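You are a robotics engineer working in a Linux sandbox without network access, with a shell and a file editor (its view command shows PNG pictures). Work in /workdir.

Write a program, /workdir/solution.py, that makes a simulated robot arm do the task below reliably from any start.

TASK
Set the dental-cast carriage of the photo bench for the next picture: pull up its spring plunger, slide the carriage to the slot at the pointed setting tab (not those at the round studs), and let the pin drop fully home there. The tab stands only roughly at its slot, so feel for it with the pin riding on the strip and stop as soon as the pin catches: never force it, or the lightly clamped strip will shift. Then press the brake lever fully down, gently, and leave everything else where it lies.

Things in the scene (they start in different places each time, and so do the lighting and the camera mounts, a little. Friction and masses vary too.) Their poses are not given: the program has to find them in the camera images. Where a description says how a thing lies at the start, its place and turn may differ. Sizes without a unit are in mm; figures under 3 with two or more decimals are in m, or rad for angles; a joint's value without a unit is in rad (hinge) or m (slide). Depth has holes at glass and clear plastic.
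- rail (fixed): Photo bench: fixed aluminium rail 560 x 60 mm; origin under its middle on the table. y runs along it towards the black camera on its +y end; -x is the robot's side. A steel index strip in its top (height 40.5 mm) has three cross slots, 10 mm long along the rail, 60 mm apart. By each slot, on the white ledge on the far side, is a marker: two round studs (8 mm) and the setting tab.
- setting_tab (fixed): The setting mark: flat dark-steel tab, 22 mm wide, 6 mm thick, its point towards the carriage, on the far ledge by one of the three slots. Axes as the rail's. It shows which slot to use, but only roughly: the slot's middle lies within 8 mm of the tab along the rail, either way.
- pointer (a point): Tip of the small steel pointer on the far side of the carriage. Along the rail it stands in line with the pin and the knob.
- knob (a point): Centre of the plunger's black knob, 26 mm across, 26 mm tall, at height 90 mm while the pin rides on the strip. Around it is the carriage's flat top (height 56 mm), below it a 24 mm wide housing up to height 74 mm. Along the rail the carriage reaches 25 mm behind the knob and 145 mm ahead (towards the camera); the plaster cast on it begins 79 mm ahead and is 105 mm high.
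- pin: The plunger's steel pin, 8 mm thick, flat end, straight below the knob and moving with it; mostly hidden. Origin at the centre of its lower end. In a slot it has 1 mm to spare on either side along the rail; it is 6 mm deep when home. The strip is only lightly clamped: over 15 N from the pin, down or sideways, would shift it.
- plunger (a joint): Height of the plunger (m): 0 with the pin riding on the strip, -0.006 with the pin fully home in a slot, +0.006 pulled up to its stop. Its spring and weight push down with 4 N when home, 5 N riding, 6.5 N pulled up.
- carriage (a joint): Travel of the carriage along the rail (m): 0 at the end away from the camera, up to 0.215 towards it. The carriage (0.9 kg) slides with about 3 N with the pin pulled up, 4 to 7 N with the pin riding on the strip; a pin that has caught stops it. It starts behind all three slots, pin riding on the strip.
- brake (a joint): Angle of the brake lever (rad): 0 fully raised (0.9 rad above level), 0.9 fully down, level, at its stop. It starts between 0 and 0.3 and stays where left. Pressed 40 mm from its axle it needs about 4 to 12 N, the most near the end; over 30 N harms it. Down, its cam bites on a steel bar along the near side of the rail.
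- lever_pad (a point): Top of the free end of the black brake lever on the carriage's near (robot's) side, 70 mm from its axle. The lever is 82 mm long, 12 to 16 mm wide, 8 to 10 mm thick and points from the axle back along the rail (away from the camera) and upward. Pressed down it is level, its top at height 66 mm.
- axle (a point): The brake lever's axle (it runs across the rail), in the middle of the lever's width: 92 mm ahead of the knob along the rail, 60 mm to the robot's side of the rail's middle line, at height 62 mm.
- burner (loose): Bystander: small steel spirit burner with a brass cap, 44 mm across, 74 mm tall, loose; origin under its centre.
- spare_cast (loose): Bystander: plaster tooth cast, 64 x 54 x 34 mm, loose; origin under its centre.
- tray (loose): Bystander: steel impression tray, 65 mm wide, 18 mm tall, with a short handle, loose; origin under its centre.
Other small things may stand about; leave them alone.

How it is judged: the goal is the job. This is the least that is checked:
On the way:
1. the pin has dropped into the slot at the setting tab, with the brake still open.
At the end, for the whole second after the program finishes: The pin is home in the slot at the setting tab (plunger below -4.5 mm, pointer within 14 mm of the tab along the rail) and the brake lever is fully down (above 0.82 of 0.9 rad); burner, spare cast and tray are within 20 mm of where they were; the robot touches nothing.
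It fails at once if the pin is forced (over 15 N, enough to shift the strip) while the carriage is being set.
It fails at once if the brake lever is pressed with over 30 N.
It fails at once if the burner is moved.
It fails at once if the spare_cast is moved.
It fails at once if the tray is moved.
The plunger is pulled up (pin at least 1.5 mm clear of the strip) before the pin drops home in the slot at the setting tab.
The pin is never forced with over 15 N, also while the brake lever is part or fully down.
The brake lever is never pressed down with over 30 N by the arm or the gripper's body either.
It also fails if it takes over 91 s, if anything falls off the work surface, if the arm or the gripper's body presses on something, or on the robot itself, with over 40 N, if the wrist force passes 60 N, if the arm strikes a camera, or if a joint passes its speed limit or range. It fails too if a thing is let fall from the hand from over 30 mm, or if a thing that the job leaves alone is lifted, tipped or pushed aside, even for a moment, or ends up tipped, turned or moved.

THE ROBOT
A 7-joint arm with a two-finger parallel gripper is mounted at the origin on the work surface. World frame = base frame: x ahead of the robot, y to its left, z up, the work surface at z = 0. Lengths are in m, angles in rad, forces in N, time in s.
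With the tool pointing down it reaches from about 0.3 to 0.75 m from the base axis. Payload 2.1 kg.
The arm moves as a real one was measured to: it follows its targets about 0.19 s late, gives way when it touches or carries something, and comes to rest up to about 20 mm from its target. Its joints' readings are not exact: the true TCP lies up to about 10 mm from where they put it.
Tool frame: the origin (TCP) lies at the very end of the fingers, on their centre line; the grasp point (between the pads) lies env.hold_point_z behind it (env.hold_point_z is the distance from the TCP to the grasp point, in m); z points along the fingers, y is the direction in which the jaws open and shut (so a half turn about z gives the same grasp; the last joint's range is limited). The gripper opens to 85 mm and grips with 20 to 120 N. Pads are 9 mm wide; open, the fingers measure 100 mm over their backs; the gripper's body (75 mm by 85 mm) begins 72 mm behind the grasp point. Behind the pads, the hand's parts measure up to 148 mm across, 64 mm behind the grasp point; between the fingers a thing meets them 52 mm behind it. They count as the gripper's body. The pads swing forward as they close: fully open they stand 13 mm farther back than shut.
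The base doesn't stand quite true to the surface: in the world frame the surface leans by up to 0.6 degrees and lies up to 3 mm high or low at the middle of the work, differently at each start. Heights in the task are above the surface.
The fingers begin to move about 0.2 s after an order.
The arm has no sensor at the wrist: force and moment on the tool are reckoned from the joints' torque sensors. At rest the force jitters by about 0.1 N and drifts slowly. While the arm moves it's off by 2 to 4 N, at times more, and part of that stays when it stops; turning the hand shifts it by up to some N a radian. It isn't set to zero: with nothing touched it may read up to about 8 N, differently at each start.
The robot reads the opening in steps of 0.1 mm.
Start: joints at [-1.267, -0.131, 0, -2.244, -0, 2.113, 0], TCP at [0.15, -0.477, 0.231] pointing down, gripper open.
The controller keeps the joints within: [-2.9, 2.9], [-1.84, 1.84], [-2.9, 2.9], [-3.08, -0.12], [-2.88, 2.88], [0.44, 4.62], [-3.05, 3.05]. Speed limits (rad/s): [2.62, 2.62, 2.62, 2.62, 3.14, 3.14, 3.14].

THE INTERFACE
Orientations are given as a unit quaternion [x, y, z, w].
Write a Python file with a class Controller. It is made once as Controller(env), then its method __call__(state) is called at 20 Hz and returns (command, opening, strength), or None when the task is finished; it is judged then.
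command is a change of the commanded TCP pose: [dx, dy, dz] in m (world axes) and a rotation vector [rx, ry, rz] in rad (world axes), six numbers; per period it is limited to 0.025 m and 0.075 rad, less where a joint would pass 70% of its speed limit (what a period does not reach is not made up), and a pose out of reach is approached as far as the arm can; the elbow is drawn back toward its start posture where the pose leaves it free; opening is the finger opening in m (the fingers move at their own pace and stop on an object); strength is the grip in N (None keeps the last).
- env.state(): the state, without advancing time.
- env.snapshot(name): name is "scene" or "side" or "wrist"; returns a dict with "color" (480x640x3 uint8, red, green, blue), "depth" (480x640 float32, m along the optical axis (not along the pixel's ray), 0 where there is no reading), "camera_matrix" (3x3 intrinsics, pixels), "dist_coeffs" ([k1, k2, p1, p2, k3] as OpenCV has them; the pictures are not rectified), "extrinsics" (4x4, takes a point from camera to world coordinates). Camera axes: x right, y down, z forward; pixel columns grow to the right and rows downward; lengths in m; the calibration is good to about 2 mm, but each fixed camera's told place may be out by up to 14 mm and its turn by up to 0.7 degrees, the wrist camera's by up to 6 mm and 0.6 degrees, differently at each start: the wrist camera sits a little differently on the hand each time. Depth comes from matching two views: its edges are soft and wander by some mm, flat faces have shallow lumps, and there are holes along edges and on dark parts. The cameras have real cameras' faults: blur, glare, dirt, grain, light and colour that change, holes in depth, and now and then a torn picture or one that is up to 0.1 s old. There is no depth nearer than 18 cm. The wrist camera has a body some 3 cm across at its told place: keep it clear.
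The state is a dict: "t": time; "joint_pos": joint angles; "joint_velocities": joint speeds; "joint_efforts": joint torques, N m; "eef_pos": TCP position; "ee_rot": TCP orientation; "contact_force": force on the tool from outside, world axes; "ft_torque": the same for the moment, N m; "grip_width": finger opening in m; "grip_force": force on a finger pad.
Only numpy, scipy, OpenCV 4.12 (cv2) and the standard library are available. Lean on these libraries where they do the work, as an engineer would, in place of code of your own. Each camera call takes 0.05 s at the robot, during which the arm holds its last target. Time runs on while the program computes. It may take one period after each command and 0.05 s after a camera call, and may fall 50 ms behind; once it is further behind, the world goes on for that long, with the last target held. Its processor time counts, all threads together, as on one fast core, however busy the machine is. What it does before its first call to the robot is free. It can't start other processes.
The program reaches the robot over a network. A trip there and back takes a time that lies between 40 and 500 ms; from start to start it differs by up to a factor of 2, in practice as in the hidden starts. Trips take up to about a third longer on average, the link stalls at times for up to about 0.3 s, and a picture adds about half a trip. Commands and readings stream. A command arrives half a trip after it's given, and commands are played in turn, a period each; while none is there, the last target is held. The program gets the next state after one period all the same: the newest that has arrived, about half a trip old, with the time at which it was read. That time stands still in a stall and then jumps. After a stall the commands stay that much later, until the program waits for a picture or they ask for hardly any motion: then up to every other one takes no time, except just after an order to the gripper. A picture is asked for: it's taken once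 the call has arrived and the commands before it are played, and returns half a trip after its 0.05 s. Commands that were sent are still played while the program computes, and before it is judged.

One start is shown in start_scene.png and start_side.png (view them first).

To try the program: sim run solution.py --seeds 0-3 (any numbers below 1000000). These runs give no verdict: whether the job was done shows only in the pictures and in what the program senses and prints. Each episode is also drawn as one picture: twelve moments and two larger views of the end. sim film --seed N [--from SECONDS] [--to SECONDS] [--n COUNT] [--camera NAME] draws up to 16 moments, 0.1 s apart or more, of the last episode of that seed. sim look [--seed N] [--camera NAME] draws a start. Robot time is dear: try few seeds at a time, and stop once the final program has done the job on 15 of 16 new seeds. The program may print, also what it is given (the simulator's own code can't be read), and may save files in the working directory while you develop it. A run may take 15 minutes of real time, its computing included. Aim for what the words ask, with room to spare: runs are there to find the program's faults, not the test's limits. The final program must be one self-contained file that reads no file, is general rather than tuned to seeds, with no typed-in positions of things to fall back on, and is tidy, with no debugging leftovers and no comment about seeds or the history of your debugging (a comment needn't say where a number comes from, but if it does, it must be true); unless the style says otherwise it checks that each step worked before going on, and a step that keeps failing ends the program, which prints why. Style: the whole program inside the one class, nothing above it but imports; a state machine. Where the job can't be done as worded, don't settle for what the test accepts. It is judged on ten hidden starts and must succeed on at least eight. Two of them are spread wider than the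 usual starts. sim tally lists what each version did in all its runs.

View /workdir/start_scene.png

View /workdir/start_side.png

```bash
cd /workdir; ls -la; sim --help; sim run --help; sim look --help; sim film --help; nproc; python3 -V
```

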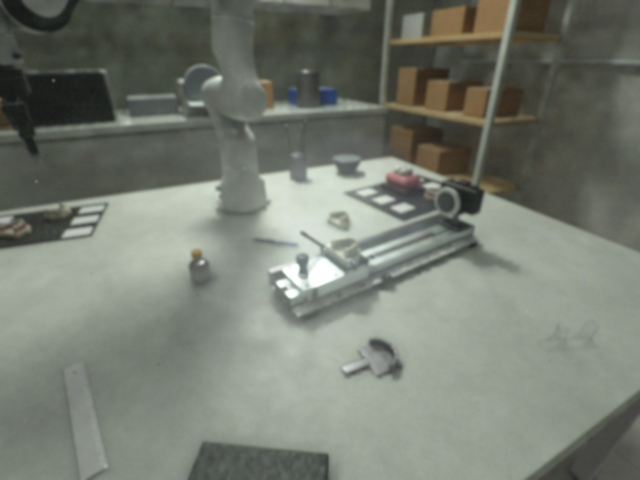

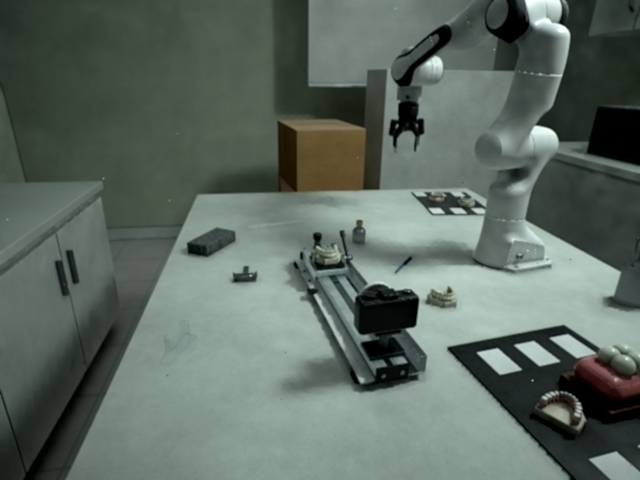

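```text
total 688
drwxr-xr-x  3 agent agent   4096 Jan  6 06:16 .
drwxr-xr-x 23 root  root    4096 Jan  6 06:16 ..
drwxr-xr-x  2 agent agent   4096 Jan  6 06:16 pics
-rw-r--r--  1 agent agent 334103 Jan  1  1970 start_scene.png
-rw-r--r--  1 agent agent 354625 Jan  1  1970 start_side.png
usage: sim [-h] {run,look,film,tally} ...

positional arguments:
  {run,look,film,tally}

options:
  -h, --help            show this help message and exit
usage: sim run [-h] [--seeds SEEDS] [--film] program

positional arguments:
  program

options:
  -h, --help     show this help message and exit
  --seeds SEEDS
  --film
usage: sim look [-h] [--seed SEED] [--camera CAMERA]

options:
  -h, --help       show this help message and exit
  --seed SEED
  --camera CAMERA
usage: sim film [-h] [--seed SEED] [--from START] [--to STOP] [--n N]
                [--camera CAMERA]

options:
  -h, --help       show this help message and exit
  --seed SEED
  --from START
  --to STOP
  --n N
  --camera CAMERA
4
Python 3.13.15
```

```bash
cd /workdir; ls pics; sim look --seed 1; sim look --seed 2 --camera wrist; sim tally; ls pics; python3 -c "import matplotlib; print(matplotlib.__version__)"; pip list 2>/dev/null
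```

```text
picture: /workdir/pics/look_1.png
picture: /workdir/pics/look_2.png
no runs yet
look_1.png
look_2.png
Traceback (most recent call last):
  File "<string>", line 1, in <module>
    import matplotlib; print(matplotlib.__version__)
    ^^^^^^^^^^^^^^^^^
ModuleNotFoundError: No module named 'matplotlib'
```

View /workdir/pics/look_1.png

View /workdir/pics/look_2.png

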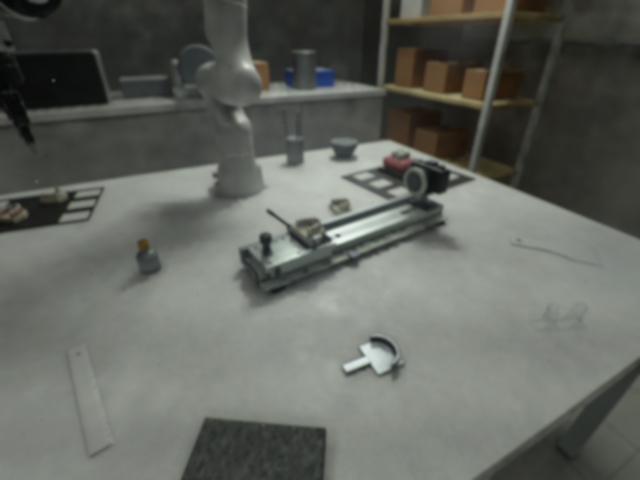

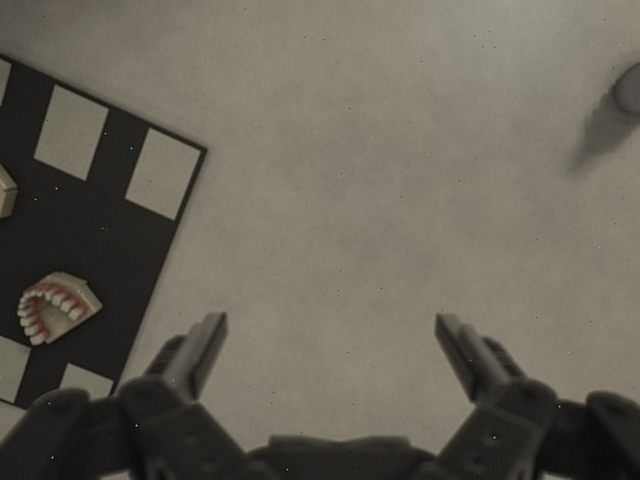

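```bash
cd /workdir; mkdir -p dev; cat > probe1.py <<'E'
import numpy as np, pickle, time
from scipy.spatial.transform import Rotation as R
class Controller:
    def __init__(s, env):
        s.env=env; s.g=s.run(); s.log=[]; s.snaps=[]
        print([a for a in dir(env) if not a.startswith('_')], env.hold_point_z)
        s.tag=str(int(time.time()*1000)%10**8)
    def __call__(s, st):
        s.st=st
        try: c=next(s.g)
        except StopIteration:
            pickle.dump((s.log,s.snaps),open('dev/p1_%s.pkl'%s.tag,'wb')); return None
        s.log.append((dict(st),s.p.copy(),s.r.as_quat()))
        return c
    def snap(s,n):
        d=s.env.snapshot(n); s.snaps.append((n,d,s.env.state()))
    def move(s,p,r,T):
        p0,r0=s.p.copy(),s.r; rv=(r*r0.inv()).as_rotvec(); n=int(T*20)
        for i in range(1,n+1):
            u=i/n; u=u*u*(3-2*u)
            pn=p0+(np.array(p)-p0)*u; rn=R.from_rotvec(rv*u)*r0
            c=np.r_[pn-s.p,(rn*s.r.inv()).as_rotvec()]; s.p,s.r=pn,rn
            yield c,s.op,None
    def wait(s,T):
        for i in range(int(T*20)): yield np.zeros(6),s.op,None
    def run(s):
        s.op=0.085
        s.p=np.array(s.st['eef_pos']); s.r=R.from_quat(s.st['ee_rot'])
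        print(s.st, s.r.as_matrix())
        for n in ('scene','side','wrist'): s.snap(n)
        print(s.snaps[-1][1]['extrinsics'], s.snaps[-1][1]['camera_matrix'],s.snaps[-1][1]['dist_coeffs'])
        r0=R.from_matrix(np.diag([1,-1,-1.]))
        for p,yaw,T in (([.45,-.1,.3],0,3.5),([.48,-.1,.2],0,1.5),([.48,0.05,.2],0,1.5)):
            yield from s.move(p,R.from_euler('z',yaw)*r0,T)
            yield from s.wait(1.2)
            s.snap('wrist'); print(s.st['t'],s.p,s.st['eef_pos'],s.st['contact_force'])
        s.snap('scene'); s.snap('side')
E
sim run probe1.py --seeds 0-1
```

```text
seed 0: ran (14.83 s)
  peaks (forces smoothed over 0.04 s; joint_speed as a share of its limit): {'wrist_N': 0.52, 'joint_speed': 0.13}
  printed:
    ['PlanningError', 'hold_point_z', 'snapshot', 'state'] 0.0187
    {'t': 0.0, 'joint_pos': array([-1.26701939e+00, -1.27357100e-01,  3.67330244e-05, -2.24404621e+00,
           -5.28815176e-09,  2.11259836e+00,  3.62603535e-05]), 'joint_velocities': array([-0.00254924, -0.00144348, -0.00206431, -0.00061217,  0.00123927,
            0.00382154,  0.00056896]), 'joint_efforts': array([ -0.92032761, -27.78660998,  -1.02092005,  24.63221009,
             0.45866034,   2.83745532,   0.05661311]), 'eef_pos': array([ 0.14942981, -0.47662212,  0.22927998]), 'ee_rot': array([ 0.80595318, -0.59197575, -0.00164991, -0.00120887]), 'contact_force': array([ 1.38875917,  1.13720996, -1.8071001 ]), 'ft_torque': array([ 0.17793747, -0.15309274,  0.03940117]), 'grip_force': 0.0, 'grip_width': 0.085347} [[ 2.99123985e-01 -9.54213463e-01 -1.22824824e-03]
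     [-9.54205485e-01 -2.99126506e-01  3.90200330e-03]
     [-4.09074569e-03  4.81842657e-06 -9.99991633e-01]]
    [[ 9.53848410e-01  2.90533820e-01  7.59164676e-02  1.24443179e-01]
     [ 3.00287928e-01 -9.22348732e-01 -2.43104869e-01 -4.08079442e-01]
     [-6.08728569e-04  2.54681992e-01 -9.67024670e-01  3.99481919e-01]
     [ 0.00000000e+00  0.00000000e+00  0.00000000e+00  1.00000000e+00]] [[428.82666667   0.         319.5       ]
     [  0.         431.72       239.5       ]
     [  0.           0.           1.        ]] [-0.06538  0.06     0.       0.       0.     ]
    5.825 [ 0.45 -0.1   0.3 ] [ 0.45048563 -0.09744773  0.2953739 ] [-6.28629585 -2.34273494 -2.76996488]
    8.9583 [ 0.48 -0.1   0.2 ] [ 0.47789912 -0.09733217  0.19978807] [-6.73293575 -2.18132755 -0.51336758]
    12.1333 [0.48 0.05 0.2 ] [0.48067263 0.05042152 0.19652631] [-5.1641861  -2.67143685 -3.03896012]
seed 1: ran (15.0 s)
  peaks (forces smoothed over 0.04 s; joint_speed as a share of its limit): {'wrist_N': 0.5, 'joint_speed': 0.13}
  printed:
    ['PlanningError', 'hold_point_z', 'snapshot', 'state'] 0.0187
    {'t': 0.0, 'joint_pos': array([-1.26699623e+00, -1.27345222e-01,  4.26782023e-06, -2.24407288e+00,
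            6.53788783e-06,  2.11265990e+00, -9.75515716e-06]), 'joint_velocities': array([-0.00217668, -0.00072821,  0.00315824,  0.001409  ,  0.00158723,
            0.00164821,  0.00175582]), 'joint_efforts': array([ 6.86715743e-01, -2.73041822e+01,  6.09161087e-01,  2.32344561e+01,
            7.30892687e-01,  2.28646318e+00, -1.59974462e-02]), 'eef_pos': array([ 0.14942894, -0.47662842,  0.22926718]), 'ee_rot': array([ 0.80596315, -0.59196222, -0.00163773, -0.00120603]), 'contact_force': array([-0.25389977, -2.17641992, -0.49545613]), 'ft_torque': array([-0.01548963, -0.00175312, -0.02449239]), 'grip_force': 0.0, 'grip_width': 0.085347} [[ 2.99156092e-01 -9.54203418e-01 -1.21204725e-03]
     [-9.54195518e-01 -2.99158548e-01  3.88297385e-03]
     [-4.06774122e-03 -5.08522997e-06 -9.99991727e-01]]
    [[ 9.53848480e-01  2.90533123e-01  7.59182512e-02  1.24433660e-01]
     [ 3.00287706e-01 -9.22347432e-01 -2.43110074e-01 -4.08079780e-01]
     [-6.08525105e-04  2.54687493e-01 -9.67023221e-01  3.99483951e-01]
     [ 0.00000000e+00  0.00000000e+00  0.00000000e+00  1.00000000e+00]] [[428.82666667   0.         319.5       ]
     [  0.         431.72       239.5       ]
     [  0.           0.           1.        ]] [-0.06538  0.06     0.       0.       0.     ]
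    5.825 [ 0.45 -0.1   0.3 ] [ 0.45049059 -0.09742611  0.2953694 ] [0.59505441 2.55998437 0.65485261]
    8.9667 [ 0.48 -0.1   0.2 ] [ 0.47792768 -0.09733355  0.19981291] [0.32532205 3.21699041 0.86310297]
    12.1583 [0.48 0.05 0.2 ] [0.48070511 0.05041369 0.19654799] [ 2.56979413  0.9420799  -0.68468545]
seed 0 drawn, picture: /workdir/pics/film_2_0.png
seed 1 drawn, picture: /workdir/pics/film_2_1.png
2 run
```

```bash
cd /workdir; cat > dev/v1.py <<'E'
import pickle,glob,numpy as np,cv2
for k,f in enumerate(sorted(glob.glob('dev/p1_*.pkl'))):
    log,sn=pickle.load(open(f,'rb'))
    rows=[]
    for n,d,st in sn[3:6]:
        D=d['depth']; K=d['camera_matrix'];E=d['extrinsics']
        v,u=np.mgrid[:480,:640]
        P=np.stack([(u-K[0,2])/K[0,0]*D,(v-K[1,2])/K[1,1]*D,D],-1)@E[:3,:3].T+E[:3,3]
        z=cv2.applyColorMap(np.clip((P[...,2]+.01)/.13*255,0,255).astype('u1'),cv2.COLORMAP_TURBO); z[D==0]=0
        rows.append(np.hstack([d['color'][...,::-1],z]))
    cv2.imwrite(f'dev/a{k}.png',np.vstack(rows))
    for n,d,st in sn[:2]: print(n,d['extrinsics'],d['camera_matrix'],d['dist_coeffs'])
    print([round(l[0]['t'],3) for l in log[:40]])
E
python3 dev/v1.py
```

View /workdir/dev/a0.png

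```text
scene [[ 0.45064811  0.45832513 -0.7660642   1.06816968]
 [ 0.89268168 -0.22561926  0.39014789 -0.23001096]
 [ 0.00597575 -0.85967088 -0.51081334  0.42353708]
 [ 0.          0.          0.          1.        ]] [[332.28571429   0.         324.64285714]
 [  0.         332.28571429 240.92857143]
 [  0.           0.           1.        ]] [-0.0238  0.      0.      0.      0.    ]
side [[-0.98876302  0.06022894 -0.13682167  0.71910948]
 [ 0.14910885  0.33190531 -0.93145339  1.0994016 ]
 [-0.01068861 -0.94138798 -0.33715637  0.48346175]
 [ 0.          0.          0.          1.        ]] [[426.16   0.   319.5 ]
 [  0.   426.16 239.5 ]
 [  0.     0.     1.  ]] [-0.05  0.06  0.    0.    0.  ]
[0.0, 1.1, 1.15, 1.275, 1.308, 1.358, 1.425, 1.467, 1.483, 1.525, 1.575, 1.675, 1.725, 1.775, 1.808, 1.858, 1.925, 1.975, 2.017, 2.067, 2.125, 2.175, 2.2, 2.25, 2.308, 2.358, 2.383, 2.433, 2.525, 2.575, 2.625, 2.675, 2.7, 2.75, 2.8, 2.85, 2.925, 2.975, 3.025, 3.075]
scene [[ 0.41428979  0.51106329 -0.7531124   1.05807416]
 [ 0.91006189 -0.22142638  0.35036797 -0.21154891]
 [ 0.01230126 -0.83053277 -0.55683391  0.47351306]
 [ 0.          0.          0.          1.        ]] [[332.28571429   0.         324.64285714]
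 [  0.         332.28571429 240.92857143]
 [  0.           0.           1.        ]] [-0.0238  0.      0.      0.      0.    ]
side [[-0.99147648  0.01897159 -0.12889714  0.71574609]
 [ 0.12764414  0.33966285 -0.93184554  1.0826575 ]
 [ 0.02610298 -0.9403559  -0.33918934  0.47760278]
 [ 0.          0.          0.          1.        ]] [[426.16   0.   319.5 ]
 [  0.   426.16 239.5 ]
 [  0.     0.     1.  ]] [-0.05  0.06  0.    0.    0.  ]
[0.0, 1.133, 1.167, 1.217, 1.325, 1.358, 1.408, 1.467, 1.517, 1.55, 1.592, 1.642, 1.683, 1.733, 1.808, 1.842, 1.875, 1.925, 2.017, 2.042, 2.075, 2.125, 2.175, 2.225, 2.3, 2.367, 2.417, 2.475, 2.525, 2.525, 2.575, 2.65, 2.7, 2.767, 2.817, 2.85, 2.9, 2.967, 3.008, 3.025]
```

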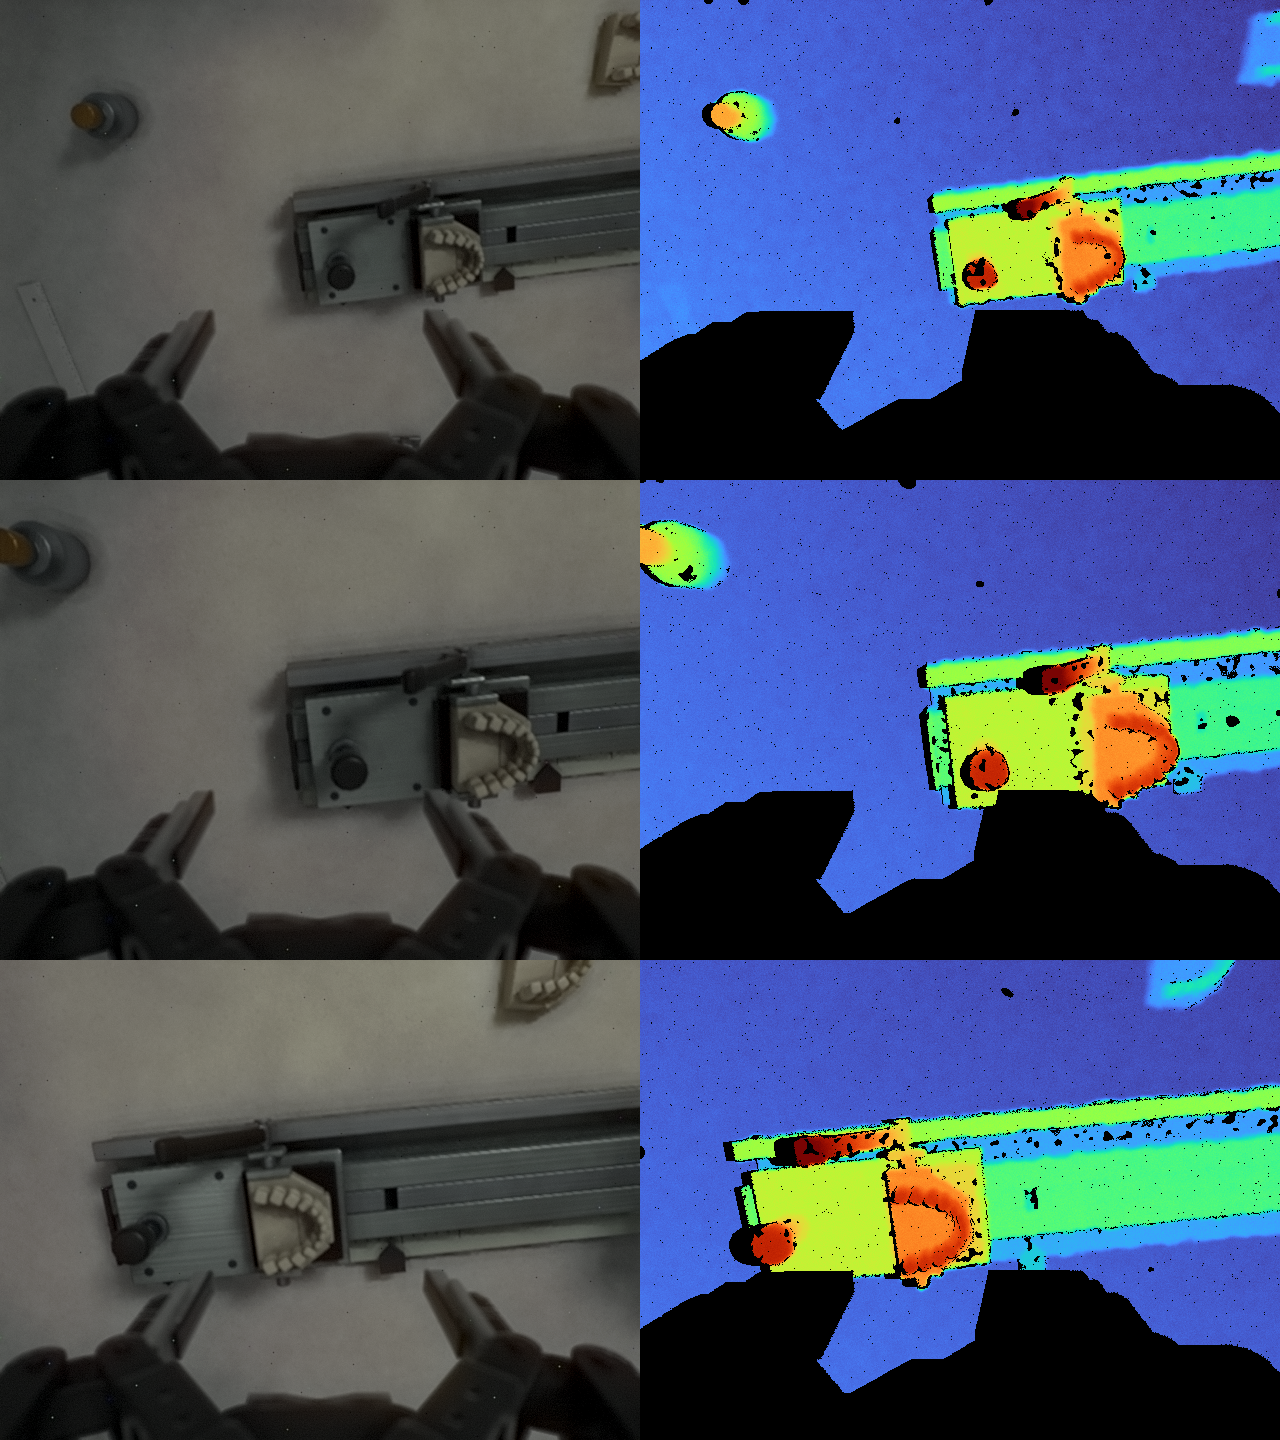

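View /workdir/dev/a1.png

View /workdir/pics/film_2_1.png

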